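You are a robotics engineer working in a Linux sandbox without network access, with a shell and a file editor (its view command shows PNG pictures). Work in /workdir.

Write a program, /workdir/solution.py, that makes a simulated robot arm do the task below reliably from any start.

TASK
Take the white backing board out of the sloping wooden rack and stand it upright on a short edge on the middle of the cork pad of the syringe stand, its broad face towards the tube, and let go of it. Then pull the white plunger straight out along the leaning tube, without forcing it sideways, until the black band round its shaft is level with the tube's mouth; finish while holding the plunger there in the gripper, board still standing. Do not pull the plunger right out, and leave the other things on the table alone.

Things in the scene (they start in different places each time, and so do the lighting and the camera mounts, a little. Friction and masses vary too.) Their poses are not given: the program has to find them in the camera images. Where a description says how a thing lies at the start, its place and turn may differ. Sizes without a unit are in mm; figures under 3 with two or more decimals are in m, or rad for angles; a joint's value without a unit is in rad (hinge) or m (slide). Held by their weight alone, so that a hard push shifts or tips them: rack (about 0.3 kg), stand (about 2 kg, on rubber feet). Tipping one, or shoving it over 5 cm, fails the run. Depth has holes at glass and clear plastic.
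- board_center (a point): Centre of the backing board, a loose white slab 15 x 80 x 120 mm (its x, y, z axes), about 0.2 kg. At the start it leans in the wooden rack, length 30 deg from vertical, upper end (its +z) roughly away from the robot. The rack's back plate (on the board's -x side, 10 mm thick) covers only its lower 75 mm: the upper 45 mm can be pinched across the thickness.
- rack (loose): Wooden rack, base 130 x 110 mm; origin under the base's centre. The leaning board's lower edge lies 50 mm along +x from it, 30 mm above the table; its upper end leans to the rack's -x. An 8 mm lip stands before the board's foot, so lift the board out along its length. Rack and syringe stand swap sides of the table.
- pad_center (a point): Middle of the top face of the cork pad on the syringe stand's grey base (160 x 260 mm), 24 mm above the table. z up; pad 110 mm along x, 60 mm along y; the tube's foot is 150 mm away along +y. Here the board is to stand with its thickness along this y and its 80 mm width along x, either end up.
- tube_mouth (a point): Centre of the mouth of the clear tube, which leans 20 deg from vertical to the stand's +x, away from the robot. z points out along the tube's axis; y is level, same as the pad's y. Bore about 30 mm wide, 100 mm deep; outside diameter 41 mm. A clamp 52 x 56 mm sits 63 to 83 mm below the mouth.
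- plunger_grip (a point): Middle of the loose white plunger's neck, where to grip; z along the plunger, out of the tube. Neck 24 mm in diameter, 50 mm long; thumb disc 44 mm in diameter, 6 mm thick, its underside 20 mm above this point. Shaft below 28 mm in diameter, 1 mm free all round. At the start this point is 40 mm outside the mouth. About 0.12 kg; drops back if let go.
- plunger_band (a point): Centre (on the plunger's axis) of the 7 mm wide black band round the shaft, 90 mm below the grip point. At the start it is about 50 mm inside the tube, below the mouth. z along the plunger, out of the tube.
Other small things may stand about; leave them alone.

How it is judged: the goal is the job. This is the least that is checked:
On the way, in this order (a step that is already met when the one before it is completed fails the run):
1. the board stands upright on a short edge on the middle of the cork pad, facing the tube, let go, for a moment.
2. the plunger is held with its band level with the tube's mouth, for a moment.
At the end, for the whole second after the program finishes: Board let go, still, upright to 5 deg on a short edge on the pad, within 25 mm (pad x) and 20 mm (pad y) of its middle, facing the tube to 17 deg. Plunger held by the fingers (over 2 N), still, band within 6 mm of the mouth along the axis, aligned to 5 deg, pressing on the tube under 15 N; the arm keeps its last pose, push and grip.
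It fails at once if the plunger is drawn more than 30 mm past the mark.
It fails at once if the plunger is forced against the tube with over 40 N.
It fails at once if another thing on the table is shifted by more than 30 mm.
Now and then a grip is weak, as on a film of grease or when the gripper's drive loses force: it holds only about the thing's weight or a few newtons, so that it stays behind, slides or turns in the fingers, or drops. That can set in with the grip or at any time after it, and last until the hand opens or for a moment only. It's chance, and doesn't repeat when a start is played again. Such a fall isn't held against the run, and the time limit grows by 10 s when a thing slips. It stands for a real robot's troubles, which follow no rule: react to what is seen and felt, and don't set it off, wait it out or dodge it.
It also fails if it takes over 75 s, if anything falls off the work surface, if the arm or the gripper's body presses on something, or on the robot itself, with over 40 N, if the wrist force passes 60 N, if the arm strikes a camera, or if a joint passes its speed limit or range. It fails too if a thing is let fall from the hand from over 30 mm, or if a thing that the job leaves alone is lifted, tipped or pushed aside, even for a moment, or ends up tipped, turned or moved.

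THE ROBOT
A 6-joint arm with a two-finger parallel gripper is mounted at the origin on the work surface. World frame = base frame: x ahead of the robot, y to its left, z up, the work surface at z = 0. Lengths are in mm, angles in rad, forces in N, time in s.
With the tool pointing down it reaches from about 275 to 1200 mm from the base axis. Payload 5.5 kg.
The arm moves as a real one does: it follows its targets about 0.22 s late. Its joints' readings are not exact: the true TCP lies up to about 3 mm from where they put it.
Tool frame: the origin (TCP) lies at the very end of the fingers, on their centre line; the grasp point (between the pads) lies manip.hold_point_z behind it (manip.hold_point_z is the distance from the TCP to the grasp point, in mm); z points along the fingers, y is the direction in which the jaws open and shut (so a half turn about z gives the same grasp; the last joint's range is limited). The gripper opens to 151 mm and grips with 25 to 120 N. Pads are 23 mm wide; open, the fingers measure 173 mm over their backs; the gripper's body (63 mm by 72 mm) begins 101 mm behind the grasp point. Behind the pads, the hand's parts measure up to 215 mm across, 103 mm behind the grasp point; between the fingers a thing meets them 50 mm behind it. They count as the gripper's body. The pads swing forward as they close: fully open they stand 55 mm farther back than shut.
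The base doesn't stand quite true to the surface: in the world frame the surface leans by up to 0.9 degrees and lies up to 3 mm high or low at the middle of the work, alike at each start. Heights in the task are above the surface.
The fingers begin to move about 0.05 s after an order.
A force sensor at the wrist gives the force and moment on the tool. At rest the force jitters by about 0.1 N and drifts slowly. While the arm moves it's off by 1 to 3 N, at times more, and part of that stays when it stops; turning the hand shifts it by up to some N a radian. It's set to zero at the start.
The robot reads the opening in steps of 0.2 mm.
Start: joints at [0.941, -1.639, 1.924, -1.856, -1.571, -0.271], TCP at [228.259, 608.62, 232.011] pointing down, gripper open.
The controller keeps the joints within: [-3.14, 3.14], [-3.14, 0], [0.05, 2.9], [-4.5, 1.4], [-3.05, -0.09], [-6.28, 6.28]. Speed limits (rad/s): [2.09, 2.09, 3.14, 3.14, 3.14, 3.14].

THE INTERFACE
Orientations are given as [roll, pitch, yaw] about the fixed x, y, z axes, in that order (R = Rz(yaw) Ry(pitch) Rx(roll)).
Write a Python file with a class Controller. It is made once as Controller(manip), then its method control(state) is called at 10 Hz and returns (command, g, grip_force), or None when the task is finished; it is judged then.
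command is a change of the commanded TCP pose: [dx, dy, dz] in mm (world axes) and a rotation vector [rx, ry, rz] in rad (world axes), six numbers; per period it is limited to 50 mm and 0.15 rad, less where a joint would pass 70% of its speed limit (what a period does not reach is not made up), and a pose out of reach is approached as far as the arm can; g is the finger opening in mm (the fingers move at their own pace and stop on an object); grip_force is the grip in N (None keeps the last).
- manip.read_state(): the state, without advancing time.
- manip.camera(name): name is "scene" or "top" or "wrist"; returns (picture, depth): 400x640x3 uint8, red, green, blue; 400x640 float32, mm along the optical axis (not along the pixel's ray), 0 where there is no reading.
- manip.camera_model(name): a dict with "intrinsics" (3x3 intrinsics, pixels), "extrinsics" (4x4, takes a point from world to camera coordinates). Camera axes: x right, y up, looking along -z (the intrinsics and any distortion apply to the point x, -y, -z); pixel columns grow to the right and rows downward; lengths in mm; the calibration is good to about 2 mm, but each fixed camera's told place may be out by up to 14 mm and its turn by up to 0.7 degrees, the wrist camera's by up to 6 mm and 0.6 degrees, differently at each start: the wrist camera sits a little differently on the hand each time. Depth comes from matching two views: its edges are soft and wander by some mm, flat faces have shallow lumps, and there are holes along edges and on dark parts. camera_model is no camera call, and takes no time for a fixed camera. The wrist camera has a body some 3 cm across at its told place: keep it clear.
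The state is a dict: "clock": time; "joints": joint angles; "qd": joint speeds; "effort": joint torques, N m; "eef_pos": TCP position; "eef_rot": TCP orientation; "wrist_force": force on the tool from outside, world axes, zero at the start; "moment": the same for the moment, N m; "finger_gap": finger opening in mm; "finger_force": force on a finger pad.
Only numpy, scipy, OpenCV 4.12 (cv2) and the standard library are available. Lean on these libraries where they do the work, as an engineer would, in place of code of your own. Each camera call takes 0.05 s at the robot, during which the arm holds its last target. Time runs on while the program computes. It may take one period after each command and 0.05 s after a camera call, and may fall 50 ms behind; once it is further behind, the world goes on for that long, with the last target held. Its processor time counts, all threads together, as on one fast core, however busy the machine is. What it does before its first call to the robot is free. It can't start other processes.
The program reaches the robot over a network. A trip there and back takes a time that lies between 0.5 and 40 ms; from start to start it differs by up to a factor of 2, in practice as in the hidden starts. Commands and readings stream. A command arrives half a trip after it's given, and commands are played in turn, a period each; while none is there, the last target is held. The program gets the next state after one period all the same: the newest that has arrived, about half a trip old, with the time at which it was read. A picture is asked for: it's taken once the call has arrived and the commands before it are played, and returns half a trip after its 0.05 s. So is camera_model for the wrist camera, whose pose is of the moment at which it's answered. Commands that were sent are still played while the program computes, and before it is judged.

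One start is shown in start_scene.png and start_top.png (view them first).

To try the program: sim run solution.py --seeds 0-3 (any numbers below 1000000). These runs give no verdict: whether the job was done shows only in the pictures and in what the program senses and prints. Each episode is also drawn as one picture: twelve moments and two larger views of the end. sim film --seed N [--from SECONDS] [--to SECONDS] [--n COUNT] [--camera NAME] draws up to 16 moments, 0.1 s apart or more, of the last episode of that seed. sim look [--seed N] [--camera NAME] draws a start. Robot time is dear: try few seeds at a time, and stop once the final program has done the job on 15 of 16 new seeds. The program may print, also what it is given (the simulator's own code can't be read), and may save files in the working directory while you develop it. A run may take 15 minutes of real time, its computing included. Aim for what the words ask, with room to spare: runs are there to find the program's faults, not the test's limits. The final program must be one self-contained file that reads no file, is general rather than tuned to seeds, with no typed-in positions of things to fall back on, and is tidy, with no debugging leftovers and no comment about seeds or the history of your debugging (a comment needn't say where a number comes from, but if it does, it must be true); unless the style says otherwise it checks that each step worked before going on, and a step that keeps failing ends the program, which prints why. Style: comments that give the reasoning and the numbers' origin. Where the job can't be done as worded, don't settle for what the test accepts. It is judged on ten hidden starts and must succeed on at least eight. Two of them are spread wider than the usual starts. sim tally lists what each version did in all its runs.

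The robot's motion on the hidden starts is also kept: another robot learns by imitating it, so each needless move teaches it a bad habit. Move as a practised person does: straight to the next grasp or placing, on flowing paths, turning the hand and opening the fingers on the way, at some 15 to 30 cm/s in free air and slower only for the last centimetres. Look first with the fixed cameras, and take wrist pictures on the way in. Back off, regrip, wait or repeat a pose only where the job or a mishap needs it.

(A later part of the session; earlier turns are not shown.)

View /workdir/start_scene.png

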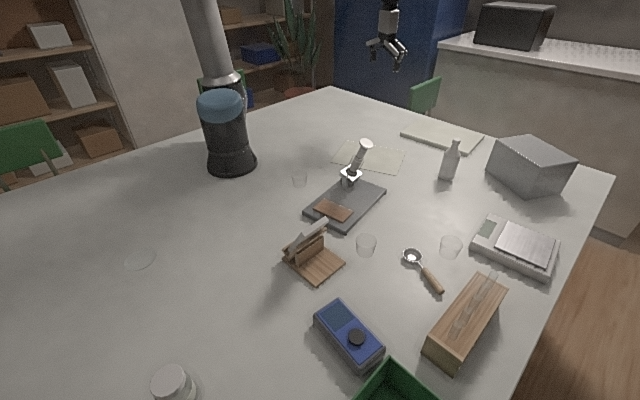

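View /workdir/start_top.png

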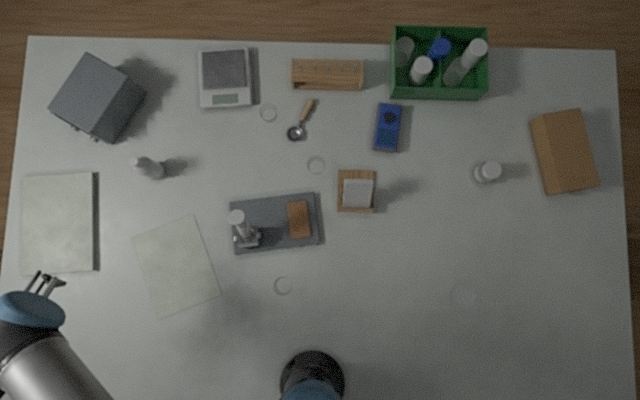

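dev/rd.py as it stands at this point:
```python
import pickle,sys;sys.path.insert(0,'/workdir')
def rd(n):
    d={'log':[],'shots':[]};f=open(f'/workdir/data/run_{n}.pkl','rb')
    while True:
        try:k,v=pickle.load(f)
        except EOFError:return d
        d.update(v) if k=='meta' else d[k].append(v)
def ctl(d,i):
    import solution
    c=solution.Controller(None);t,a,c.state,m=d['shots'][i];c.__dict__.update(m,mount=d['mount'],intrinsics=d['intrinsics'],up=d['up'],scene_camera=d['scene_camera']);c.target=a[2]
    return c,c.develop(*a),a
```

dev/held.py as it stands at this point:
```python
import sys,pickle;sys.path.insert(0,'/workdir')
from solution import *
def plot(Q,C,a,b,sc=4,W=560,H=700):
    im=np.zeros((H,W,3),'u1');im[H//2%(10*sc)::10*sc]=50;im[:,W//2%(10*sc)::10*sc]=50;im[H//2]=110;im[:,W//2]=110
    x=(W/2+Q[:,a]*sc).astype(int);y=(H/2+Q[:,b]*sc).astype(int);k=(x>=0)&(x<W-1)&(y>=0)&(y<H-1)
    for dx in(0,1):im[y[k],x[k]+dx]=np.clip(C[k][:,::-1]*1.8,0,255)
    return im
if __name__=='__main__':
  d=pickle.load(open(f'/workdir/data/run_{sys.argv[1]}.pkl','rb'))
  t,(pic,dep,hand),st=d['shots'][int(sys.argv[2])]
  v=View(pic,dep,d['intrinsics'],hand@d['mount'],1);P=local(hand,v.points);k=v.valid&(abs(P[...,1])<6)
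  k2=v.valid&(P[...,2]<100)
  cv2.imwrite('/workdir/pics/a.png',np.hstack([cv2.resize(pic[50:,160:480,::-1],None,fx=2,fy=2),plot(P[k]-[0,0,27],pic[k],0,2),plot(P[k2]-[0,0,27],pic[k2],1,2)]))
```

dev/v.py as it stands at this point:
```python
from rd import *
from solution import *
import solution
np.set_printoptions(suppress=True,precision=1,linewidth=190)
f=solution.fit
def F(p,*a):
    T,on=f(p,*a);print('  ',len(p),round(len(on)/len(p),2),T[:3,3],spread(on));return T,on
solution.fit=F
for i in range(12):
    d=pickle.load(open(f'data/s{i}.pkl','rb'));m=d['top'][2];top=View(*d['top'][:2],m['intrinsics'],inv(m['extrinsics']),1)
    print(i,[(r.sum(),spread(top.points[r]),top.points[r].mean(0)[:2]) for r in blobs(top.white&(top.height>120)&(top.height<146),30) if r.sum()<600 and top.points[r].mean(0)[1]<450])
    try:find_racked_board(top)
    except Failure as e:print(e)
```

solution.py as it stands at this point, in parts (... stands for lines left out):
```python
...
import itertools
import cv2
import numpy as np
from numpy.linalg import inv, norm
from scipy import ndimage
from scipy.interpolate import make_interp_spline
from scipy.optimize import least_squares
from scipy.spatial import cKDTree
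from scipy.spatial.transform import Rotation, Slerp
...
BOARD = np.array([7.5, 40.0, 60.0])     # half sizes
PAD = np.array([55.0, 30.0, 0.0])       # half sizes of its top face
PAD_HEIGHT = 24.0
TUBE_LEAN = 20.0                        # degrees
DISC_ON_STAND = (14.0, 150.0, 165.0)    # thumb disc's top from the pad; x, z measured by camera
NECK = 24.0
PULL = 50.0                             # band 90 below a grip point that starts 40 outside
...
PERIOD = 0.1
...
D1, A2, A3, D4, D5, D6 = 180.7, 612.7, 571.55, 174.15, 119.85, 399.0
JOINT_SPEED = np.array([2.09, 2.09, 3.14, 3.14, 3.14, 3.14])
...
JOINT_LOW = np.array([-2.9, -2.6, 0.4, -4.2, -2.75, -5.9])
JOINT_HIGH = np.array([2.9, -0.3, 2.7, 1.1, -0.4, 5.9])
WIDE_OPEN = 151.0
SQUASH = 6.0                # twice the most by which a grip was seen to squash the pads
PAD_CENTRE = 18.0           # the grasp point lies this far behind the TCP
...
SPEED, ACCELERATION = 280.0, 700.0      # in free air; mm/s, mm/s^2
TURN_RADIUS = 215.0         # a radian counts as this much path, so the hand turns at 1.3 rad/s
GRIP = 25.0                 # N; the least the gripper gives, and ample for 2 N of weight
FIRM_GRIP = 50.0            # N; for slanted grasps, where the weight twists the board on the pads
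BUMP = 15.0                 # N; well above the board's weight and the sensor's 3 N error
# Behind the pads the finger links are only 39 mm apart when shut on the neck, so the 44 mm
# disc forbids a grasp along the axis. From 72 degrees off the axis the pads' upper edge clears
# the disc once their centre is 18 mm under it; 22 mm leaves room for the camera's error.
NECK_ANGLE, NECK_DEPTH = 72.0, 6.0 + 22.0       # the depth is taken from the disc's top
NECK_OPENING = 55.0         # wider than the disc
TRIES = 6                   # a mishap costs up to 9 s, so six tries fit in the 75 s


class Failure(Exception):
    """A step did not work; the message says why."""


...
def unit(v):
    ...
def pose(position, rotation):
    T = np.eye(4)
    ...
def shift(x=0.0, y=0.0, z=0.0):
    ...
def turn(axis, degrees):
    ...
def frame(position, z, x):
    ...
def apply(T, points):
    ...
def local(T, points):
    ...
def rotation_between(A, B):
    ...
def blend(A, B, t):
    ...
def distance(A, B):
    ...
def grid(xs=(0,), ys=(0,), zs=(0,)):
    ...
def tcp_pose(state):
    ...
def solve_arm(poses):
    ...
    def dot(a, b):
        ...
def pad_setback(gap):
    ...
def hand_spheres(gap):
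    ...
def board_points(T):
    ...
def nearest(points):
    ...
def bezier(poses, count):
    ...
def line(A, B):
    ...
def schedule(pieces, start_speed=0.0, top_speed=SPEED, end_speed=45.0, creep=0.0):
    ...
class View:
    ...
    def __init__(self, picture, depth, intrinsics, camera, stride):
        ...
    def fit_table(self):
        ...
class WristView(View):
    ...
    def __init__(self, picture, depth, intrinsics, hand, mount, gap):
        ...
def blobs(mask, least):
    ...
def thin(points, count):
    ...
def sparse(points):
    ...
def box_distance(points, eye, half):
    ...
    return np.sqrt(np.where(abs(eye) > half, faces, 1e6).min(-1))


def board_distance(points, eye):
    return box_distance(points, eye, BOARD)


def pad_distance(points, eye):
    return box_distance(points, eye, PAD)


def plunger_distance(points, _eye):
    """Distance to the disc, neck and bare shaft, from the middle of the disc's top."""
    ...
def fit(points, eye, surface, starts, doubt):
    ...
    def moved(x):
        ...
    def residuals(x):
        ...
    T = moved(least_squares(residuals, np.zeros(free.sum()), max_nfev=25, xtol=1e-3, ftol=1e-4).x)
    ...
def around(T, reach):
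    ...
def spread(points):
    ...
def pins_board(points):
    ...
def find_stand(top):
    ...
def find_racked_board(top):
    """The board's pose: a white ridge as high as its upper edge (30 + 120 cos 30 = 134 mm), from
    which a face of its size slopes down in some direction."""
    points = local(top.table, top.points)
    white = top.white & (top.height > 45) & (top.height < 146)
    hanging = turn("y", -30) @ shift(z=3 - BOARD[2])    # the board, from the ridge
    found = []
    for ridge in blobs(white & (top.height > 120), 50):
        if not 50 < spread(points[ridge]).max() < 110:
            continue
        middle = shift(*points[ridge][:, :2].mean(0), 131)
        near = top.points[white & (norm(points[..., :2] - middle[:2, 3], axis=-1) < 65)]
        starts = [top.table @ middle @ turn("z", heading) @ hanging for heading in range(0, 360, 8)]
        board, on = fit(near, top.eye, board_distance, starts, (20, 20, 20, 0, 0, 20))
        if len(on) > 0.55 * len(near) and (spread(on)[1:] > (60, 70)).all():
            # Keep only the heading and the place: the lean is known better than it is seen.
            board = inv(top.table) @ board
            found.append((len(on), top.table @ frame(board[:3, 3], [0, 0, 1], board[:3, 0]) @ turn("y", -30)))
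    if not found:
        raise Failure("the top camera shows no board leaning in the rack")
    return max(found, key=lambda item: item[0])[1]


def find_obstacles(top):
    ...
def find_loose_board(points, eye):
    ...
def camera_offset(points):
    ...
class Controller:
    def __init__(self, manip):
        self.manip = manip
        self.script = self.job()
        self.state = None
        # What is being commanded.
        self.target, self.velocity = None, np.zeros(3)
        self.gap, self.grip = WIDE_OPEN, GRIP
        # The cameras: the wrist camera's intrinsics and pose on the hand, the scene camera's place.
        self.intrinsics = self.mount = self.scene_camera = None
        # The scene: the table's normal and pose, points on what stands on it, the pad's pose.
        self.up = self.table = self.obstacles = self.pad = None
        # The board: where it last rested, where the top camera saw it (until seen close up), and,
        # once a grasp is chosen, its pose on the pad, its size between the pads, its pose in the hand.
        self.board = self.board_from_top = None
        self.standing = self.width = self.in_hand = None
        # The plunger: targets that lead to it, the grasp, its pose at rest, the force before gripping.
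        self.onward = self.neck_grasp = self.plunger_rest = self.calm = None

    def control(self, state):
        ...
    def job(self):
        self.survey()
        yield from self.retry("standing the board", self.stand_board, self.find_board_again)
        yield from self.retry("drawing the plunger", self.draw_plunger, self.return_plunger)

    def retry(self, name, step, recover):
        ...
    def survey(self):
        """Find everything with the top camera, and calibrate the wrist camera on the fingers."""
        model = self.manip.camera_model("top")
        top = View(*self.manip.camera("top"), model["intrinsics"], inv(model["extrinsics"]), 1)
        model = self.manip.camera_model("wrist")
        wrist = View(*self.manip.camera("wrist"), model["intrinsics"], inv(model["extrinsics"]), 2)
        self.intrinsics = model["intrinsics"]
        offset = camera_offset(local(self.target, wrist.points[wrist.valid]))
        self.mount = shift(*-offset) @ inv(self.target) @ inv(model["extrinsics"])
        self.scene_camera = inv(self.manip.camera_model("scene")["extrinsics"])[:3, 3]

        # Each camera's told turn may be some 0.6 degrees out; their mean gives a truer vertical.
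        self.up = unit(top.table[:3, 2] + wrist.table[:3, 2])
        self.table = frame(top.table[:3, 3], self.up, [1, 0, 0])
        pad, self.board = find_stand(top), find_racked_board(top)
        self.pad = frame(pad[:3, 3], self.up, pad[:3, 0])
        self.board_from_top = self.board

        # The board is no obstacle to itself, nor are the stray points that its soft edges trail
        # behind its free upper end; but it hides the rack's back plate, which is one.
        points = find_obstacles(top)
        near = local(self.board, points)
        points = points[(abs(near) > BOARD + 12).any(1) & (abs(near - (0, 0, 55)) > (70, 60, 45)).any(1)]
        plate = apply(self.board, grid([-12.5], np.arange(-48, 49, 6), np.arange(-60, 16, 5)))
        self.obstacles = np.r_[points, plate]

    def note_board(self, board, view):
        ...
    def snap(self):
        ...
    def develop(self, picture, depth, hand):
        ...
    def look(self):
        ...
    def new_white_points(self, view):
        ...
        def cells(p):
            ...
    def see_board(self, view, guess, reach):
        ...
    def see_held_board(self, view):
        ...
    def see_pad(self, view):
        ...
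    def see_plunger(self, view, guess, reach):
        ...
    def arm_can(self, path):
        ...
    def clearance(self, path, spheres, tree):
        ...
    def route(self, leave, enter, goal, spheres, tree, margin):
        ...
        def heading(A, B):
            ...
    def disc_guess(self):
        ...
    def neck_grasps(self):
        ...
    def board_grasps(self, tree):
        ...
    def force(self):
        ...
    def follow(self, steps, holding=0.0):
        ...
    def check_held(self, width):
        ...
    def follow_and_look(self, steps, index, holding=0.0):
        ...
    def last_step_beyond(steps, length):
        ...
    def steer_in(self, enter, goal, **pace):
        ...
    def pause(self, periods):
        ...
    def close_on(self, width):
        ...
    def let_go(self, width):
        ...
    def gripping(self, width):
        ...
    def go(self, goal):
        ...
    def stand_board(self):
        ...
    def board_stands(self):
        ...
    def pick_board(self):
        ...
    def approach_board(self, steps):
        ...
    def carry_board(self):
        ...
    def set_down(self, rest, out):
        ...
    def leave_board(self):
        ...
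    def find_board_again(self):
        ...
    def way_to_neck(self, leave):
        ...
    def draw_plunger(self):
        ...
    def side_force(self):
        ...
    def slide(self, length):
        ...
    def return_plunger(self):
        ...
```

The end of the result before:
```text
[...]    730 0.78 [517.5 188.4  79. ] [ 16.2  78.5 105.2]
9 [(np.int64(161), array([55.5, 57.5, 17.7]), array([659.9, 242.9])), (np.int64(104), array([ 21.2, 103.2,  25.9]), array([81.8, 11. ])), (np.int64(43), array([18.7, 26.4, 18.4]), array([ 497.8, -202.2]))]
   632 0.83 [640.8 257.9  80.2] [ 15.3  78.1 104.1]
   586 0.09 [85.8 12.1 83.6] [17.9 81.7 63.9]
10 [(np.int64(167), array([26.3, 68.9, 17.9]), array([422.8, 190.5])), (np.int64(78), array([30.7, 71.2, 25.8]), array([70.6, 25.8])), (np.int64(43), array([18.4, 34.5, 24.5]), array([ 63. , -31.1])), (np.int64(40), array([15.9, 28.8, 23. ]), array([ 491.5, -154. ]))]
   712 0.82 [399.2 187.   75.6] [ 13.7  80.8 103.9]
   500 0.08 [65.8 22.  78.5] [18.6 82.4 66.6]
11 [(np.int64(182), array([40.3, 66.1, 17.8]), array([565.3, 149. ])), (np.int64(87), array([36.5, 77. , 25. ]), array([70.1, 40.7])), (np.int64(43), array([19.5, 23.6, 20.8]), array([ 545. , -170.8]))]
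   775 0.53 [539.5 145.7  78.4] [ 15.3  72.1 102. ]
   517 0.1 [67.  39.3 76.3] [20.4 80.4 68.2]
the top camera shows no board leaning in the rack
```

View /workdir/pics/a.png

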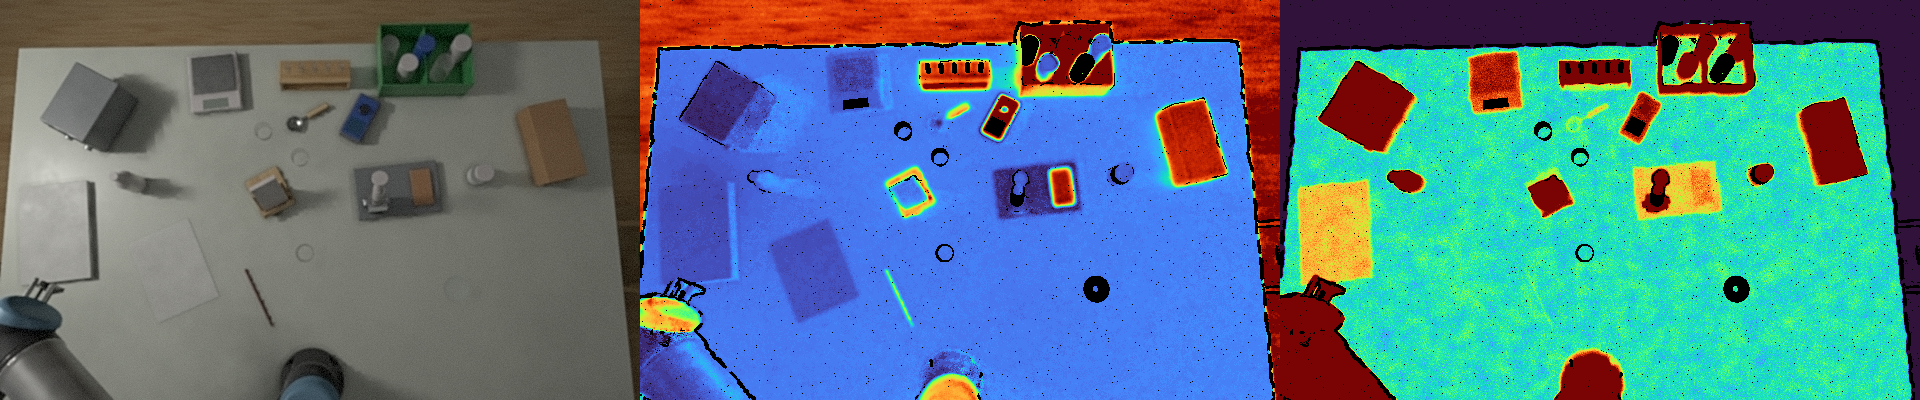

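```bash
cd /workdir; cat > dev/v.py <<'E'
from rd import *
from solution import *
from held import plot
import solution
np.set_printoptions(suppress=True,precision=1,linewidth=190)
f=solution.fit;ls=solution.least_squares;ims=[]
def L(*a,**k):
    r=ls(*a,**k);print('    ',r.nfev,round(r.cost),r.message[:20]);return r
solution.least_squares=L
def F(p,e,s,st,db):
    T,on=f(p,e,s,st,db);T2,on2=f(p,e,s,around(T,8),db);print('  ',round(len(on)/len(p),2),round(len(on2)/len(p),2),local(T,T2[:3,3]),np.degrees(rotation_between(T,T2)))
    if len(on)>.3*len(p):
        Q=local(T,p)*[1,1,-1];ims.extend([plot(Q,Q*0+140,0,2,4,300),plot(Q,Q*0+140,0,1,4,300)])
    return T,on
solution.fit=F
for i in (11,7,9):
    d=pickle.load(open(f'data/s{i}.pkl','rb'));m=d['top'][2];top=View(*d['top'][:2],m['intrinsics'],inv(m['extrinsics']),1)
    try:find_racked_board(top)
    except Failure as e:print(e)
cv2.imwrite('pics/a.png',np.hstack(ims))
E
python3 dev/v.py
```

View /workdir/pics/a.png

```text
     20 534 Both `ftol` and `xto
     7 534 `ftol` termination c
   0.53 0.53 [-0.  0.  0.] [0. 0. 0.]
     25 1041 The maximum number o
     19 1028 `ftol` termination c
   0.1 0.1 [-2.7  0.4 -1.3] [-1.7 -1.6 -3.9]
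the top camera shows no board leaning in the rack
     12 411 `ftol` termination c
     2 410 `ftol` termination c
   0.67 0.68 [-0.   0.1 -0. ] [-0. -0. -0.]
     9 323 `ftol` termination c
     2 323 `ftol` termination c
   0.83 0.83 [ 0.  0. -0.] [ 0. -0.  0.]
     15 1252 `ftol` termination c
     18 1239 `ftol` termination c
   0.09 0.09 [-0.1 -0.1  4. ] [ 0.4 -0.2  0.7]
```

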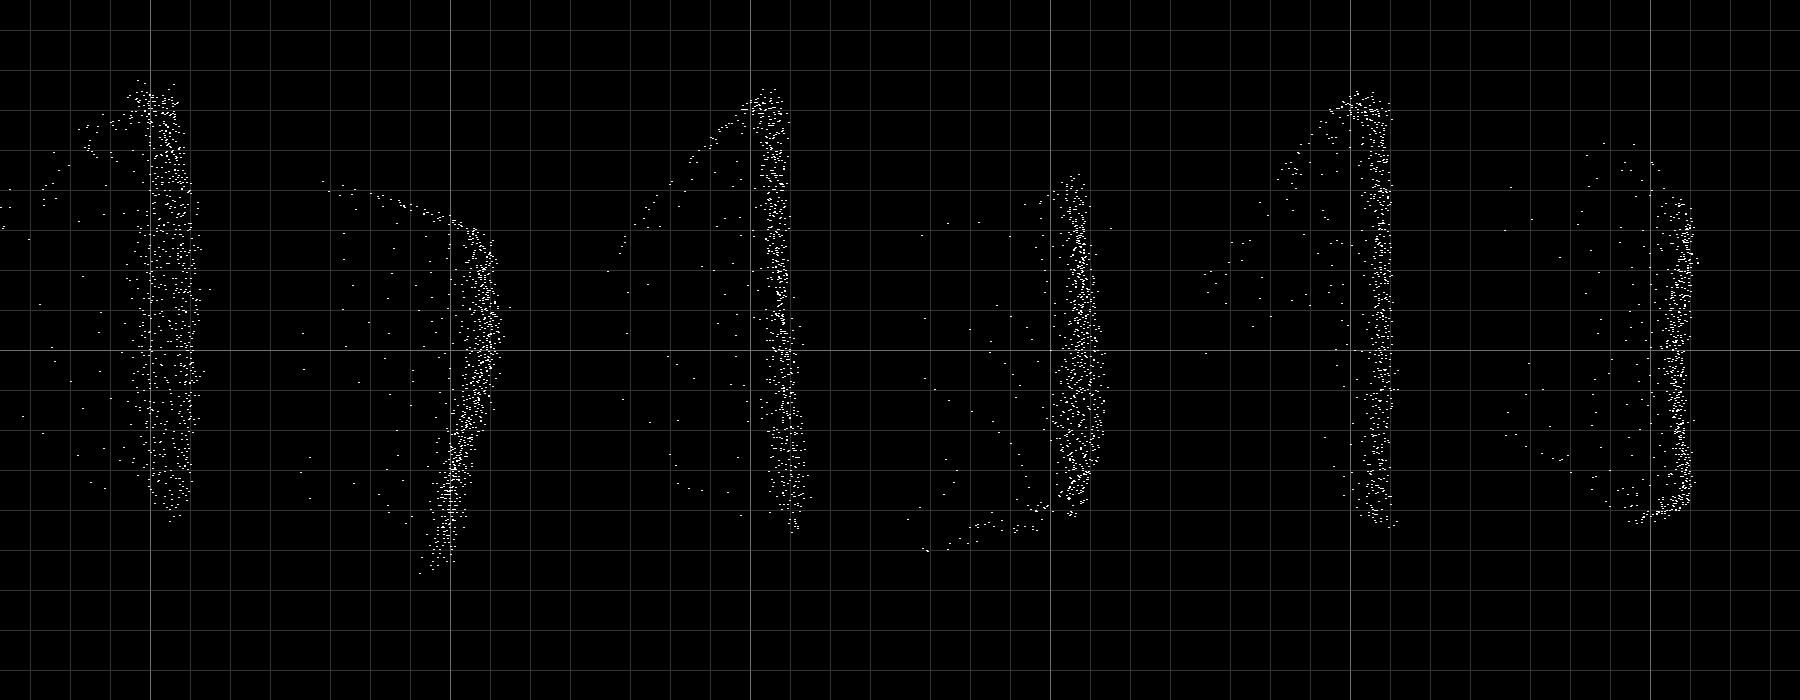

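```bash
cd /workdir; python3 - <<'E'
s=open('solution.py').read()
def rep(a,b):
    global s
    assert s.count(a)==1,(s.count(a),a);s=s.replace(a,b)
rep('''def pad_distance(''','''def board_front_distance(points, eye):
    """Without the long edges' faces, which from afar cannot be told from stray points."""
    return box_distance(points, eye * (1, 0, 1), BOARD)


def pad_distance(''')
rep("fit(near, top.eye, board_distance, starts, (20, 20, 20, 0, 0, 20))","fit(near, top.eye, board_front_distance, starts, (20, 20, 20, 0, 0, 20))")
rep('''        if len(on) > 0.55 * len(near) and (spread(on)[1:] > (60, 70)).all():
''','''        # About three quarters of the points fit on the board, under a fifth on other things.
        if len(on) > 0.4 * len(near) and (spread(on)[1:] > (60, 70)).all():
''')
rep("if not 50 < spread(points[ridge]).max() < 110:","if not 50 < norm(spread(points[ridge])[:2]) < 130:")
rep('''        self.survey()
''','''        yield from self.retry("finding the things", self.survey, lambda: self.pause(1))
''')
rep('''        self.obstacles = np.r_[points, plate]
''','''        self.obstacles = np.r_[points, plate]
        yield from ()                                   # a step like the others, but without motion
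''')
open('solution.py','w').write(s)
E
cat > dev/v.py <<'E'
from rd import *
from solution import *
import solution
np.set_printoptions(suppress=True,precision=1,linewidth=190)
f=solution.fit
def F(p,*a):
    T,on=f(p,*a);Q=local(T,p);Q=Q[(abs(Q[:,0]-7.5)<7)&(abs(Q[:,1])<32)&(Q[:,2]<50)]
    print('  ',round(len(on)/len(p),2),T[:3,3],spread(on),'skew',np.degrees(np.polyfit(Q[:,1],Q[:,0],1)[0]).round(1),on[:,1].mean().round(1),end='');return T,on
solution.fit=F
for i in range(12):
    d=pickle.load(open(f'data/s{i}.pkl','rb'));m=d['top'][2];top=View(*d['top'][:2],m['intrinsics'],inv(m['extrinsics']),1)
    find_racked_board(top);find_stand(top);print()
E
python3 dev/v.py
```

```text
   0.73 [ 448.9 -259.1   89.3] [ 13.2  73.5 105.7] skew -0.2 -2.6   0.08 [77.6  6.4 95. ] [ 5.5 79.9 31.9] skew -0.1 -2.9
   0.69 [ 600.  -258.2   93.4] [ 17.5  78.8 105. ] skew 0.5 -1.5   0.34 [73.8 16.2 99.8] [  7.1  77.1 112.7] skew 0.8 6.0
   0.75 [607.8 130.7  72.4] [ 13.8  73.7 106. ] skew 0.1 -0.4   0.28 [55.5 11.6 86.2] [ 12.3  80.1 103.1] skew -0.4 4.6
   0.67 [ 592.  -118.    65.9] [ 13.5  68.3 104.5] skew -0.9 -4.3
   0.8 [ 475.8 -235.4   90.8] [ 13.6  75.5 104.4] skew 0.1 -2.6   0.37 [ 57.4  21.2 105.8] [  5.8  75.2 106.8] skew -0.1 -14.4
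   0.7 [398.  183.5  73.2] [ 15.4  76.2 103.8] skew 0.6 3.0   0.29 [65.  10.9 87.3] [  7.3  78.6 104.7] skew -0.6 -12.5
   0.77 [543.7 179.2  73.8] [ 13.2  79.2 103. ] skew 0.1 1.7   0.28 [60.1 17.1 90.2] [ 12.   73.3 109.1] skew 2.4 -7.1
   0.69 [ 528.1 -159.7   88.7] [ 13.4  76.  104.5] skew 0.2 -3.8
   0.74 [517.3 186.4  78.7] [ 10.9  77.2 105.2] skew 0.1 -0.3
   0.78 [640.4 257.4  80.1] [ 14.8  76.2 103.9] skew -0.5 1.4   0.35 [76.7 13.3 99.2] [  9.1  79.8 115.8] skew 1.4 9.3
   0.79 [399.2 186.9  75.5] [ 12.9  77.5 104. ] skew 0.3 -1.0   0.35 [64.1  5.  93.8] [  8.   80.8 114.2] skew 2.9 8.1
   0.7 [546.2 135.1  77.5] [ 14.7  77.  105.1] skew -1.0 3.8   0.36 [67.  33.8 80. ] [  9.   79.4 103. ] skew 0.8 7.8
```

```bash
cd /workdir; python3 - <<'E'
s=open('solution.py').read()
def rep(a,b):
    global s
    assert s.count(a)==1,(s.count(a),a);s=s.replace(a,b)
rep('''        yield from self.retry("finding the things", self.survey, lambda: self.pause(1))
''','''        self.survey()
''')
rep('''        yield from ()                                   # a step like the others, but without motion
''','')
rep('''        top = View(*self.manip.camera("top"), model["intrinsics"], inv(model["extrinsics"]), 1)
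''','''        for pictures_left in (2, 1, 0):                 # each picture has its own noise
            top = View(*self.manip.camera("top"), model["intrinsics"], inv(model["extrinsics"]), 1)
            try:
                pad, self.board = find_stand(top), find_racked_board(top)
                break
            except Failure:
                if not pictures_left:
                    raise
''')
rep('''        pad, self.board = find_stand(top), find_racked_board(top)
        self.pad =''','''        self.pad =''')
rep('''        # About three quarters of the points fit on the board, under a fifth on other things.
''','''        # On the board about three quarters of the points fit; the rest are strays.
''')
rep('''    white = top.white & (top.height > 45) & (top.height < 146)
''','''    off_robot = norm(top.points[..., :2], axis=-1) > 180
    white = top.white & off_robot & (top.height > 45) & (top.height < 146)
''')
open('solution.py','w').write(s)
E
python3 dev/v.py | cut -c1-70; awk 'length>110' solution.py; md5sum solution.py; sim run solution.py --seeds 103-103 | grep -v 'drawn\|printed';  sim run solution.py --seeds 200-207 | grep -v 'drawn\|printed'
```

```text
   0.73 [ 448.9 -259.1   89.3] [ 13.2  73.5 105.7] skew -0.2 -2.6
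   0.69 [ 600.  -258.2   93.4] [ 17.5  78.8 105. ] skew 0.5 -1.5
   0.75 [607.8 130.7  72.4] [ 13.8  73.7 106. ] skew 0.1 -0.4
   0.67 [ 592.  -118.    65.9] [ 13.5  68.3 104.5] skew -0.9 -4.3
   0.8 [ 475.8 -235.4   90.8] [ 13.6  75.5 104.4] skew 0.1 -2.6
   0.7 [398.  183.5  73.2] [ 15.4  76.2 103.8] skew 0.6 3.0
   0.77 [543.7 179.2  73.8] [ 13.2  79.2 103. ] skew 0.1 1.7
   0.69 [ 528.1 -159.7   88.7] [ 13.4  76.  104.5] skew 0.2 -3.8
   0.74 [517.3 186.4  78.7] [ 10.9  77.2 105.2] skew 0.1 -0.3
   0.78 [640.4 257.4  80.1] [ 14.8  76.2 103.9] skew -0.5 1.4
   0.79 [399.2 186.9  75.5] [ 12.9  77.5 104. ] skew 0.3 -1.0
   0.7 [546.2 135.1  77.5] [ 14.7  77.  105.1] skew -1.0 3.8
c9705eecd7f6c2fb0563644933fbe495  solution.py
seed 103: ran (14.27 s, 0.05 s of it while the program computed)
  peaks (forces smoothed over 0.04 s; joint_speed as a share of its limit): {'wrist_N': 15.35, 'joint_speed': 0.5}
    Done: the board stands, and the plunger is held 49.0 mm out with 0.5 N sideways.
1 run
seed 200: ran (15.0 s, 0.06 s of it while the program computed)
  peaks (forces smoothed over 0.04 s; joint_speed as a share of its limit): {'wrist_N': 19.17, 'joint_speed': 0.46}
    Done: the board stands, and the plunger is held 48.9 mm out with 1.0 N sideways.
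seed 201: ran (14.62 s, 0.07 s of it while the program computed)
  peaks (forces smoothed over 0.04 s; joint_speed as a share of its limit): {'wrist_N': 14.46, 'joint_speed': 0.52}
    Done: the board stands, and the plunger is held 49.0 mm out with 1.0 N sideways.
seed 202: ran (15.51 s, 0.07 s of it while the program computed)
  peaks (forces smoothed over 0.04 s; joint_speed as a share of its limit): {'wrist_N': 13.01, 'joint_speed': 0.52}
    Done: the board stands, and the plunger is held 49.2 mm out with 1.0 N sideways.
seed 203: ran (15.68 s, 0.07 s of it while the program computed)
  peaks (forces smoothed over 0.04 s; joint_speed as a share of its limit): {'wrist_N': 8.65, 'joint_speed': 0.47}
    Done: the board stands, and the plunger is held 49.0 mm out with 1.1 N sideways.
seed 204: ran (15.92 s)
  peaks (forces smoothed over 0.04 s; joint_speed as a share of its limit): {'wrist_N': 8.37, 'joint_speed': 0.53}
    Done: the board stands, and the plunger is held 49.0 mm out with 0.4 N sideways.
seed 205: ran (15.22 s)
  peaks (forces smoothed over 0.04 s; joint_speed as a share of its limit): {'wrist_N': 8.16, 'joint_speed': 0.54}
    Done: the board stands, and the plunger is held 49.0 mm out with 0.7 N sideways.
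seed 206: ran (14.8 s)
  peaks (forces smoothed over 0.04 s; joint_speed as a share of its limit): {'wrist_N': 14.06, 'joint_speed': 0.54}
    Done: the board stands, and the plunger is held 48.8 mm out with 1.3 N sideways.
seed 207: ran (17.57 s)
  peaks (forces smoothed over 0.04 s; joint_speed as a share of its limit): {'wrist_N': 13.95, 'joint_speed': 0.52}
    5.8 s, standing the board: it slipped out of the fingers
    Done: the board stands, and the plunger is held 48.8 mm out with 0.8 N sideways.
8 run
```

```bash
cd /workdir; sim run solution.py --seeds 208-215 | grep -v 'drawn\|printed'; python3 -c "
import cv2,glob,numpy as np,os
o=[]
for s in range(200,216):
    i=cv2.imread(max(glob.glob(f'pics/film_*_{s}.png'),key=os.path.getmtime))
    t=np.hstack([cv2.resize(i[450:675,900:1200],(333,250)),cv2.resize(i[875:1125,240:400],(160,250))]);o.append(np.clip(t*1.3,0,255).astype('u1'))
cv2.imwrite('pics/a.png',np.vstack([np.hstack(o[i:i+4]) for i in range(0,16,4)]))"
```

View /workdir/pics/a.png

```text
seed 208: ran (15.08 s, 0.06 s of it while the program computed)
  peaks (forces smoothed over 0.04 s; joint_speed as a share of its limit): {'wrist_N': 16.9, 'joint_speed': 0.54}
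    Done: the board stands, and the plunger is held 49.0 mm out with 1.0 N sideways.
seed 209: ran (14.6 s, 0.07 s of it while the program computed)
  peaks (forces smoothed over 0.04 s; joint_speed as a share of its limit): {'wrist_N': 15.44, 'joint_speed': 0.54}
    Done: the board stands, and the plunger is held 49.1 mm out with 1.1 N sideways.
seed 210: ran (14.2 s, 0.06 s of it while the program computed)
  peaks (forces smoothed over 0.04 s; joint_speed as a share of its limit): {'wrist_N': 11.49, 'joint_speed': 0.52}
    Done: the board stands, and the plunger is held 48.9 mm out with 0.6 N sideways.
seed 211: ran (14.3 s, 0.07 s of it while the program computed)
  peaks (forces smoothed over 0.04 s; joint_speed as a share of its limit): {'wrist_N': 12.39, 'joint_speed': 0.51}
    Done: the board stands, and the plunger is held 49.0 mm out with 1.9 N sideways.
seed 212: ran (14.47 s)
  peaks (forces smoothed over 0.04 s; joint_speed as a share of its limit): {'wrist_N': 17.62, 'joint_speed': 0.53}
    Done: the board stands, and the plunger is held 49.2 mm out with 1.2 N sideways.
seed 213: ran (13.82 s)
  peaks (forces smoothed over 0.04 s; joint_speed as a share of its limit): {'wrist_N': 13.38, 'joint_speed': 0.53}
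    Done: the board stands, and the plunger is held 49.0 mm out with 1.2 N sideways.
seed 214: ran (15.79 s, 0.06 s of it while the program computed)
  peaks (forces smoothed over 0.04 s; joint_speed as a share of its limit): {'wrist_N': 8.82, 'joint_speed': 0.51}
    Done: the board stands, and the plunger is held 49.0 mm out with 1.1 N sideways.
seed 215: ran (15.85 s)
  peaks (forces smoothed over 0.04 s; joint_speed as a share of its limit): {'wrist_N': 10.88, 'joint_speed': 0.46}
    Done: the board stands, and the plunger is held 48.8 mm out with 1.5 N sideways.
8 run
```

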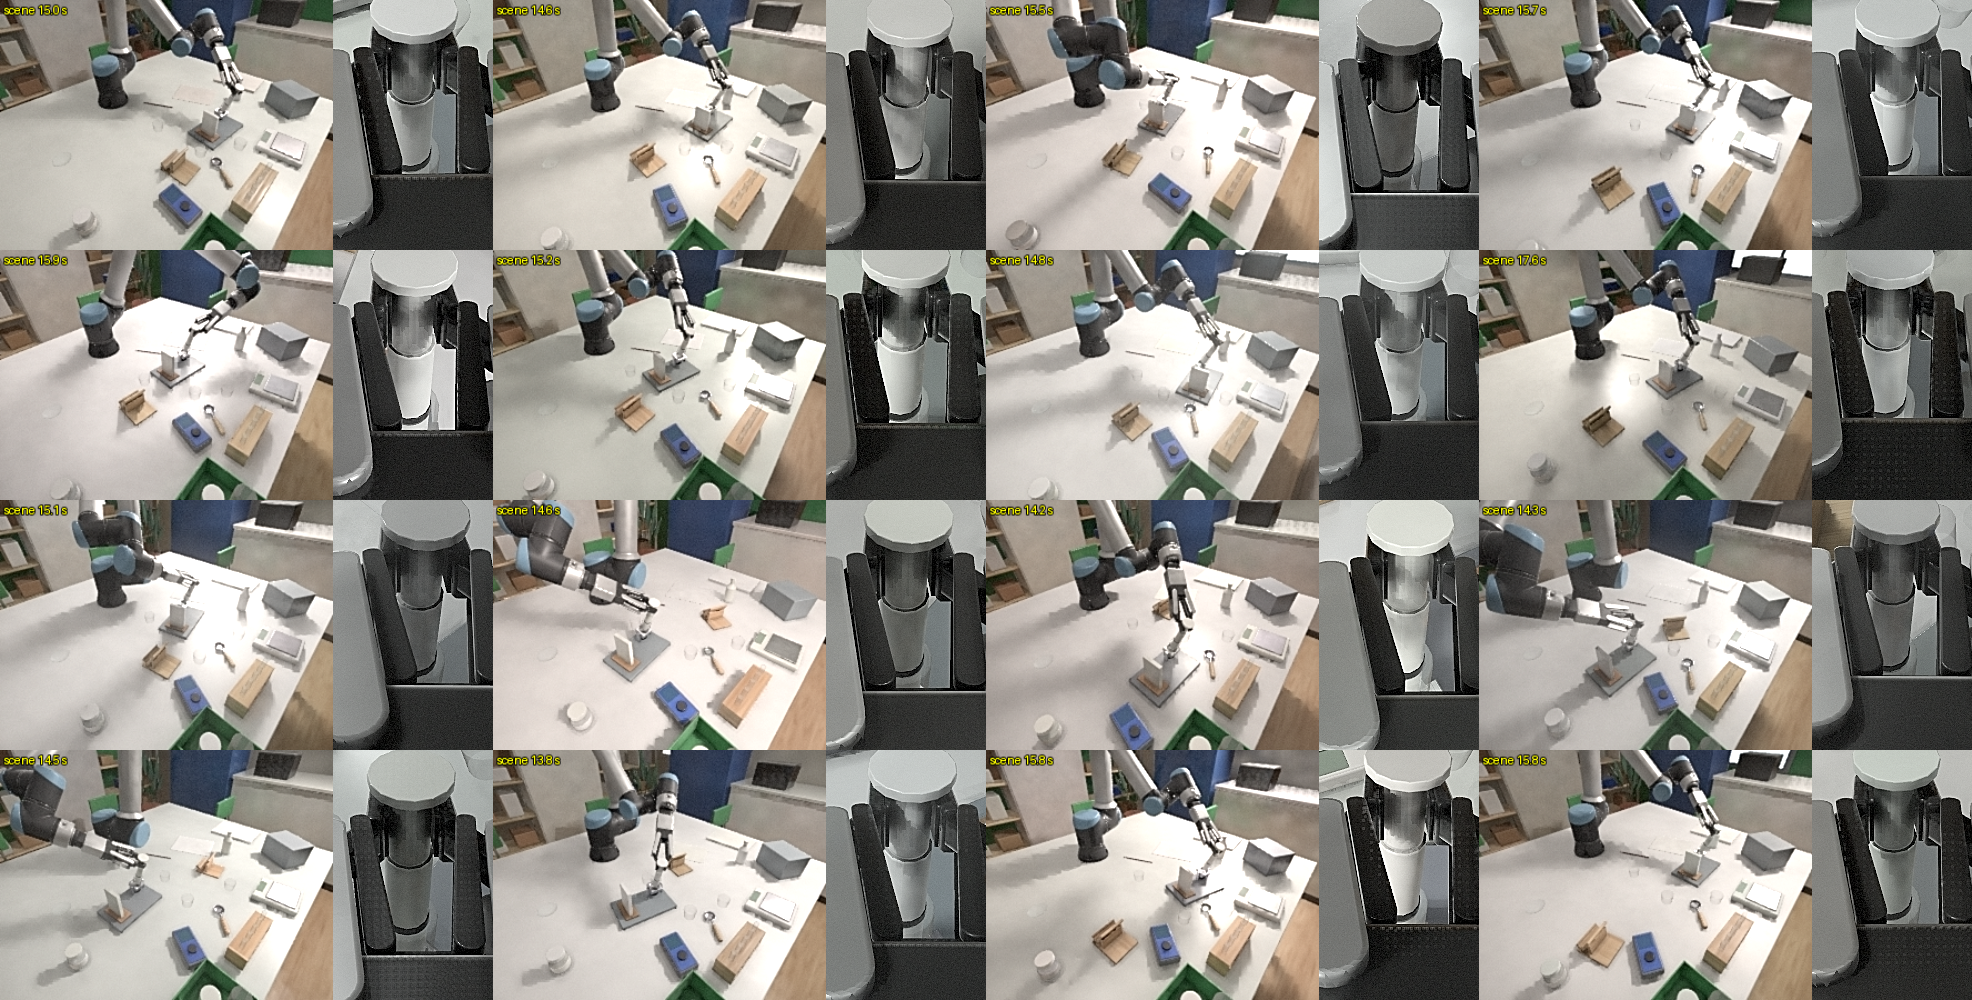

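```bash
cd /workdir; cp solution.py dev/tested.py; sed -i 's/a mishap costs up to 9 s, so six tries fit in the 75 s/a dropped board costs some 10 s, so six tries fit in the 75 s/' solution.py; python3 - <<'E'
import ast,re
s=open('solution.py').read();t=ast.parse(s)
print('same code:',ast.dump(t)==ast.dump(ast.parse(open('dev/tested.py').read())))
names={n.name for n in ast.walk(t) if isinstance(n,(ast.FunctionDef,ast.ClassDef))}|{x.id for n in t.body if isinstance(n,ast.Assign) for x in ast.walk(n.targets[0]) if isinstance(x,ast.Name)}
print('unused:',[n for n in names if len(re.findall(r'\b'+n+r'\b',s))<2], re.findall(r'(?i)seed|open\(|todo|debug',s))
E
sed -n 1,58p solution.py; sim tally | tail -25
```

```text
same code: True
unused: ['Controller'] []
"""Stand the backing board on the cork pad, then draw the plunger out to its band.

The top camera finds the board and the stand to within some 25 mm. One wrist picture on the
way in to each grasp or placing brings that down to about 1 mm, and the wrist force settles
the contacts. Lengths are in mm; poses are 4 x 4 matrices in the world frame.

The job is written as generators that yield the next TCP target, one per control period.
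"""
import itertools

import cv2
import numpy as np
from numpy.linalg import inv, norm
from scipy import ndimage
from scipy.interpolate import make_interp_spline
from scipy.optimize import least_squares
from scipy.spatial import cKDTree
from scipy.spatial.transform import Rotation, Slerp

cv2.setNumThreads(1)        # processor time counts for all threads together

# ---- The things: sizes from the task unless said otherwise ---------------------------------
BOARD = np.array([7.5, 40.0, 60.0])     # half sizes
PAD = np.array([55.0, 30.0, 0.0])       # half sizes of its top face
PAD_HEIGHT = 24.0
TUBE_LEAN = 20.0                        # degrees
DISC_ON_STAND = (14.0, 150.0, 165.0)    # thumb disc's top from the pad; x, z measured by camera
NECK = 24.0
PULL = 50.0                             # band 90 below a grip point that starts 40 outside

# ---- The robot -----------------------------------------------------------------------------
PERIOD = 0.1
# Link lengths of a UR10e, which reproduce the reported TCP; D6 includes the 282 mm hand.
D1, A2, A3, D4, D5, D6 = 180.7, 612.7, 571.55, 174.15, 119.85, 399.0
JOINT_SPEED = np.array([2.09, 2.09, 3.14, 3.14, 3.14, 3.14])
# Inside the controller's ranges, and clear of a folded elbow and of the wrist's singularities.
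JOINT_LOW = np.array([-2.9, -2.6, 0.4, -4.2, -2.75, -5.9])
JOINT_HIGH = np.array([2.9, -0.3, 2.7, 1.1, -0.4, 5.9])
WIDE_OPEN = 151.0
SQUASH = 6.0                # twice the most by which a grip was seen to squash the pads
PAD_CENTRE = 18.0           # the grasp point lies this far behind the TCP

# ---- Choices -------------------------------------------------------------------------------
SPEED, ACCELERATION = 280.0, 700.0      # in free air; mm/s, mm/s^2
TURN_RADIUS = 215.0         # a radian counts as this much path, so the hand turns at 1.3 rad/s
GRIP = 25.0                 # N; the least the gripper gives, and ample for 2 N of weight
FIRM_GRIP = 50.0            # N; for slanted grasps, where the weight twists the board on the pads
BUMP = 15.0                 # N; well above the board's weight and the sensor's 3 N error
# Behind the pads the finger links are only 39 mm apart when shut on the neck, so the 44 mm
# disc forbids a grasp along the axis. From 72 degrees off the axis the pads' upper edge clears
# the disc once their centre is 18 mm under it; 22 mm leaves room for the camera's error.
NECK_ANGLE, NECK_DEPTH = 72.0, 6.0 + 22.0       # the depth is taken from the disc's top
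NECK_OPENING = 55.0         # wider than the disc
TRIES = 6                   # a dropped board costs some 10 s, so six tries fit in the 75 s


class Failure(Exception):
    """A step did not work; the message says why."""
versions 1-5: 17 runs
version 6, dev/try.py: 1 runs, on seeds 0; peak wrist force 5 N, highest fall 0 mm, largest shift of a thing to be left alone 1 mm
version 7, dev/try.py: 6 runs, on seeds 0-5; peak wrist force 15 N, highest fall 0 mm, largest shift of a thing to be left alone 4 mm
version 8, dev/cap.py: 2 runs, on seeds 5,103; peak wrist force 0 N, highest fall 0 mm, largest shift of a thing to be left alone 0 mm
version 9, dev/try.py: 8 runs, on seeds 5-12; peak wrist force 60 N, highest fall 0 mm, largest shift of a thing to be left alone 2 mm
version 10, dev/try.py: 2 runs, on seeds 10-11; peak wrist force 14 N, highest fall 0 mm, largest shift of a thing to be left alone 0 mm
version 11, dev/try.py: 4 runs, on seeds 13-16; peak wrist force 26 N, highest fall 132 mm, largest shift of a thing to be left alone 7 mm
version 12, dev/try.py: 6 runs, on seeds 15-20; peak wrist force 31 N, highest fall 186 mm, largest shift of a thing to be left alone 42 mm
version 13, dev/try.py: 3 runs, on seeds 21-23; peak wrist force 17 N, highest fall 2 mm, largest shift of a thing to be left alone 2 mm
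version 14, dev/try.py: 2 runs, on seeds 24-25; peak wrist force 12 N, highest fall 118 mm, largest shift of a thing to be left alone 4 mm
version 15, dev/try.py: 1 runs, on seeds 26; peak wrist force 21 N, highest fall 1 mm, largest shift of a thing to be left alone 1 mm
version 16, solution.py: 8 runs, on seeds 100-107; peak wrist force 23 N, highest fall 0 mm, largest shift of a thing to be left alone 6 mm
version 17, solution.py: 17 runs, on seeds 103,200-215; peak wrist force 19 N, highest fall 0 mm, largest shift of a thing to be left alone 2 mm
The program as it stands hasn't run.
```

```bash
cd /workdir; for s in 15 17 18 19 20 16; do sim film --seed $s --from 0 --to 17 --n 2 --camera top; done; python3 -c "
import cv2,glob,numpy as np,os
o=[cv2.imread(max(glob.glob(f'pics/part_*_{s}.png'),key=os.path.getmtime)) for s in (15,16,17,18,19,20)];print(o[0].shape)
o=[np.clip(i*1.4,0,255).astype('u1') for i in o]
cv2.imwrite('pics/a.png',np.vstack([np.hstack(o[i:i+2]) for i in (0,2,4)]))"
```

View /workdir/pics/a.png

```text
picture: /workdir/pics/part_2_15.png
picture: /workdir/pics/part_3_17.png
picture: /workdir/pics/part_4_18.png
picture: /workdir/pics/part_5_19.png
picture: /workdir/pics/part_6_20.png
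picture: /workdir/pics/part_7_16.png
(450, 1200, 3)
```

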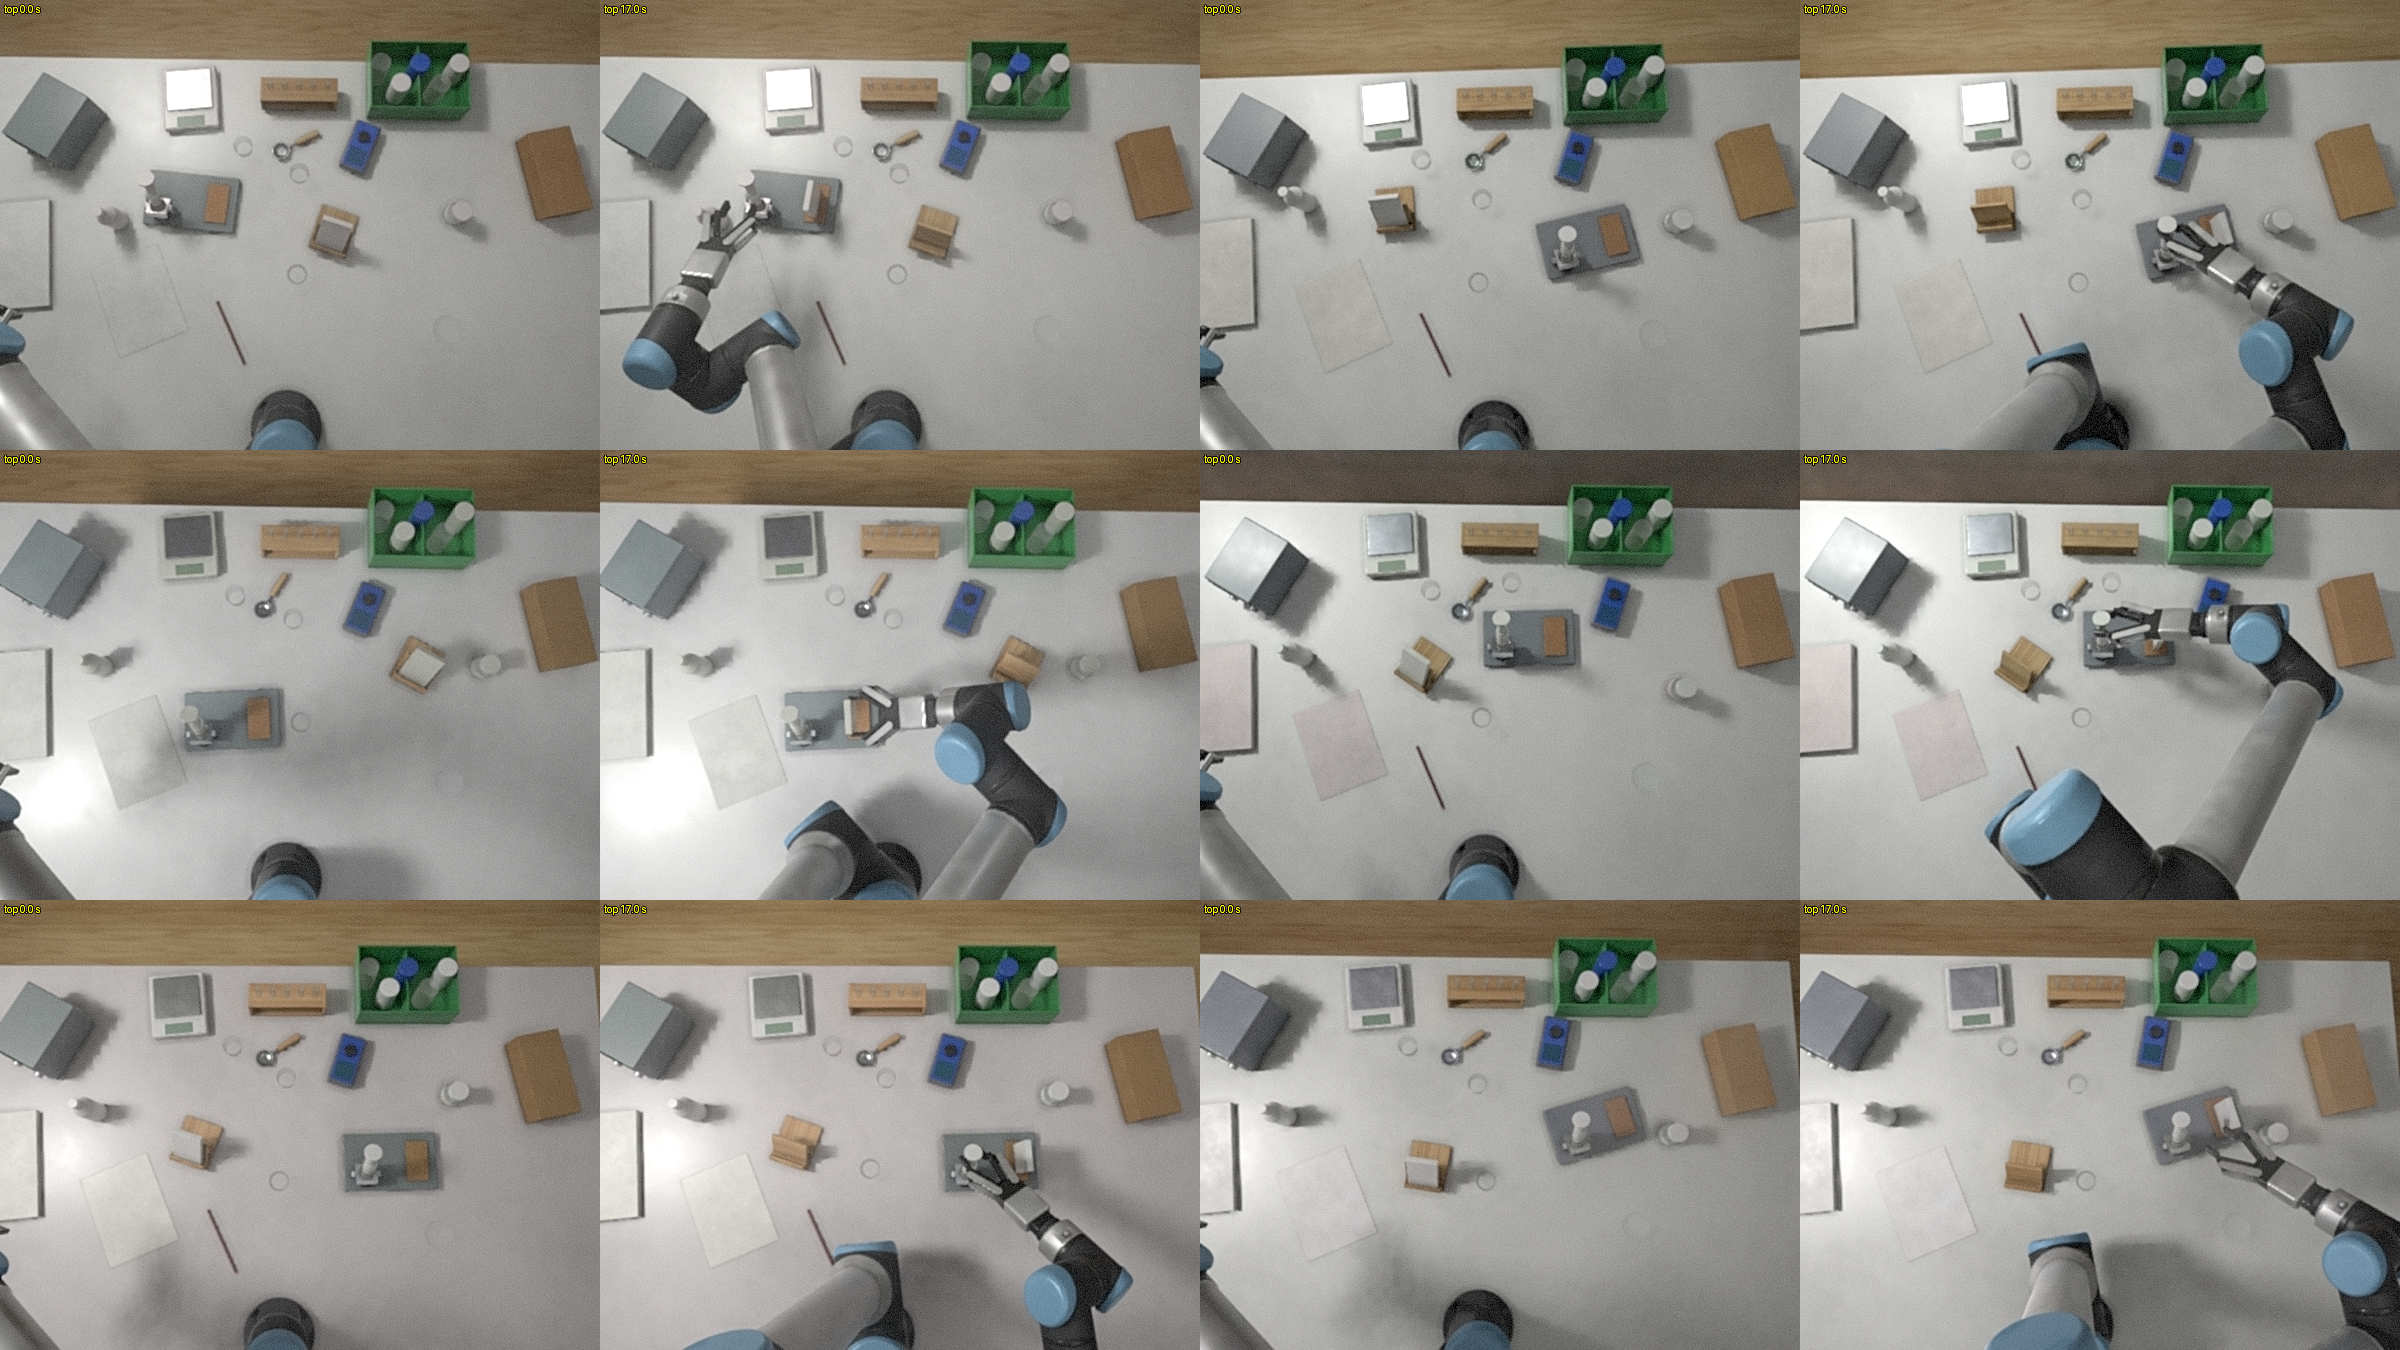

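```bash
cd /workdir; f=$(sim film --seed 19 --from 5.5 --to 7.0 --n 6 --camera scene | sed 's/.*: //'); cp $f pics/a.png; sim run solution.py --seeds 216-216 | grep -v 'drawn\|printed'; sim tally | tail -3
```

View /workdir/pics/a.png

```text
seed 216: ran (15.21 s)
  peaks (forces smoothed over 0.04 s; joint_speed as a share of its limit): {'wrist_N': 18.44, 'joint_speed': 0.5}
    Done: the board stands, and the plunger is held 48.9 mm out with 1.4 N sideways.
1 run
version 16, solution.py: 8 runs, on seeds 100-107; peak wrist force 23 N, highest fall 0 mm, largest shift of a thing to be left alone 6 mm
version 17, solution.py: 17 runs, on seeds 103,200-215; peak wrist force 19 N, highest fall 0 mm, largest shift of a thing to be left alone 2 mm
version 18, solution.py as it stands: 1 runs, on seeds 216; peak wrist force 18 N, highest fall 0 mm, largest shift of a thing to be left alone 0 mm
```

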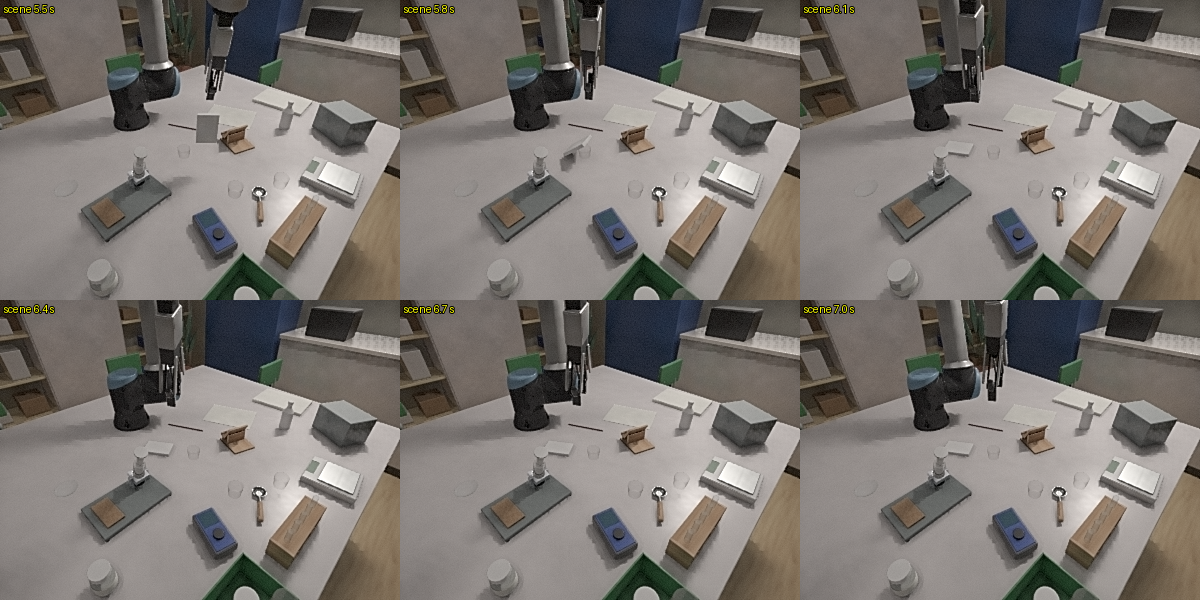

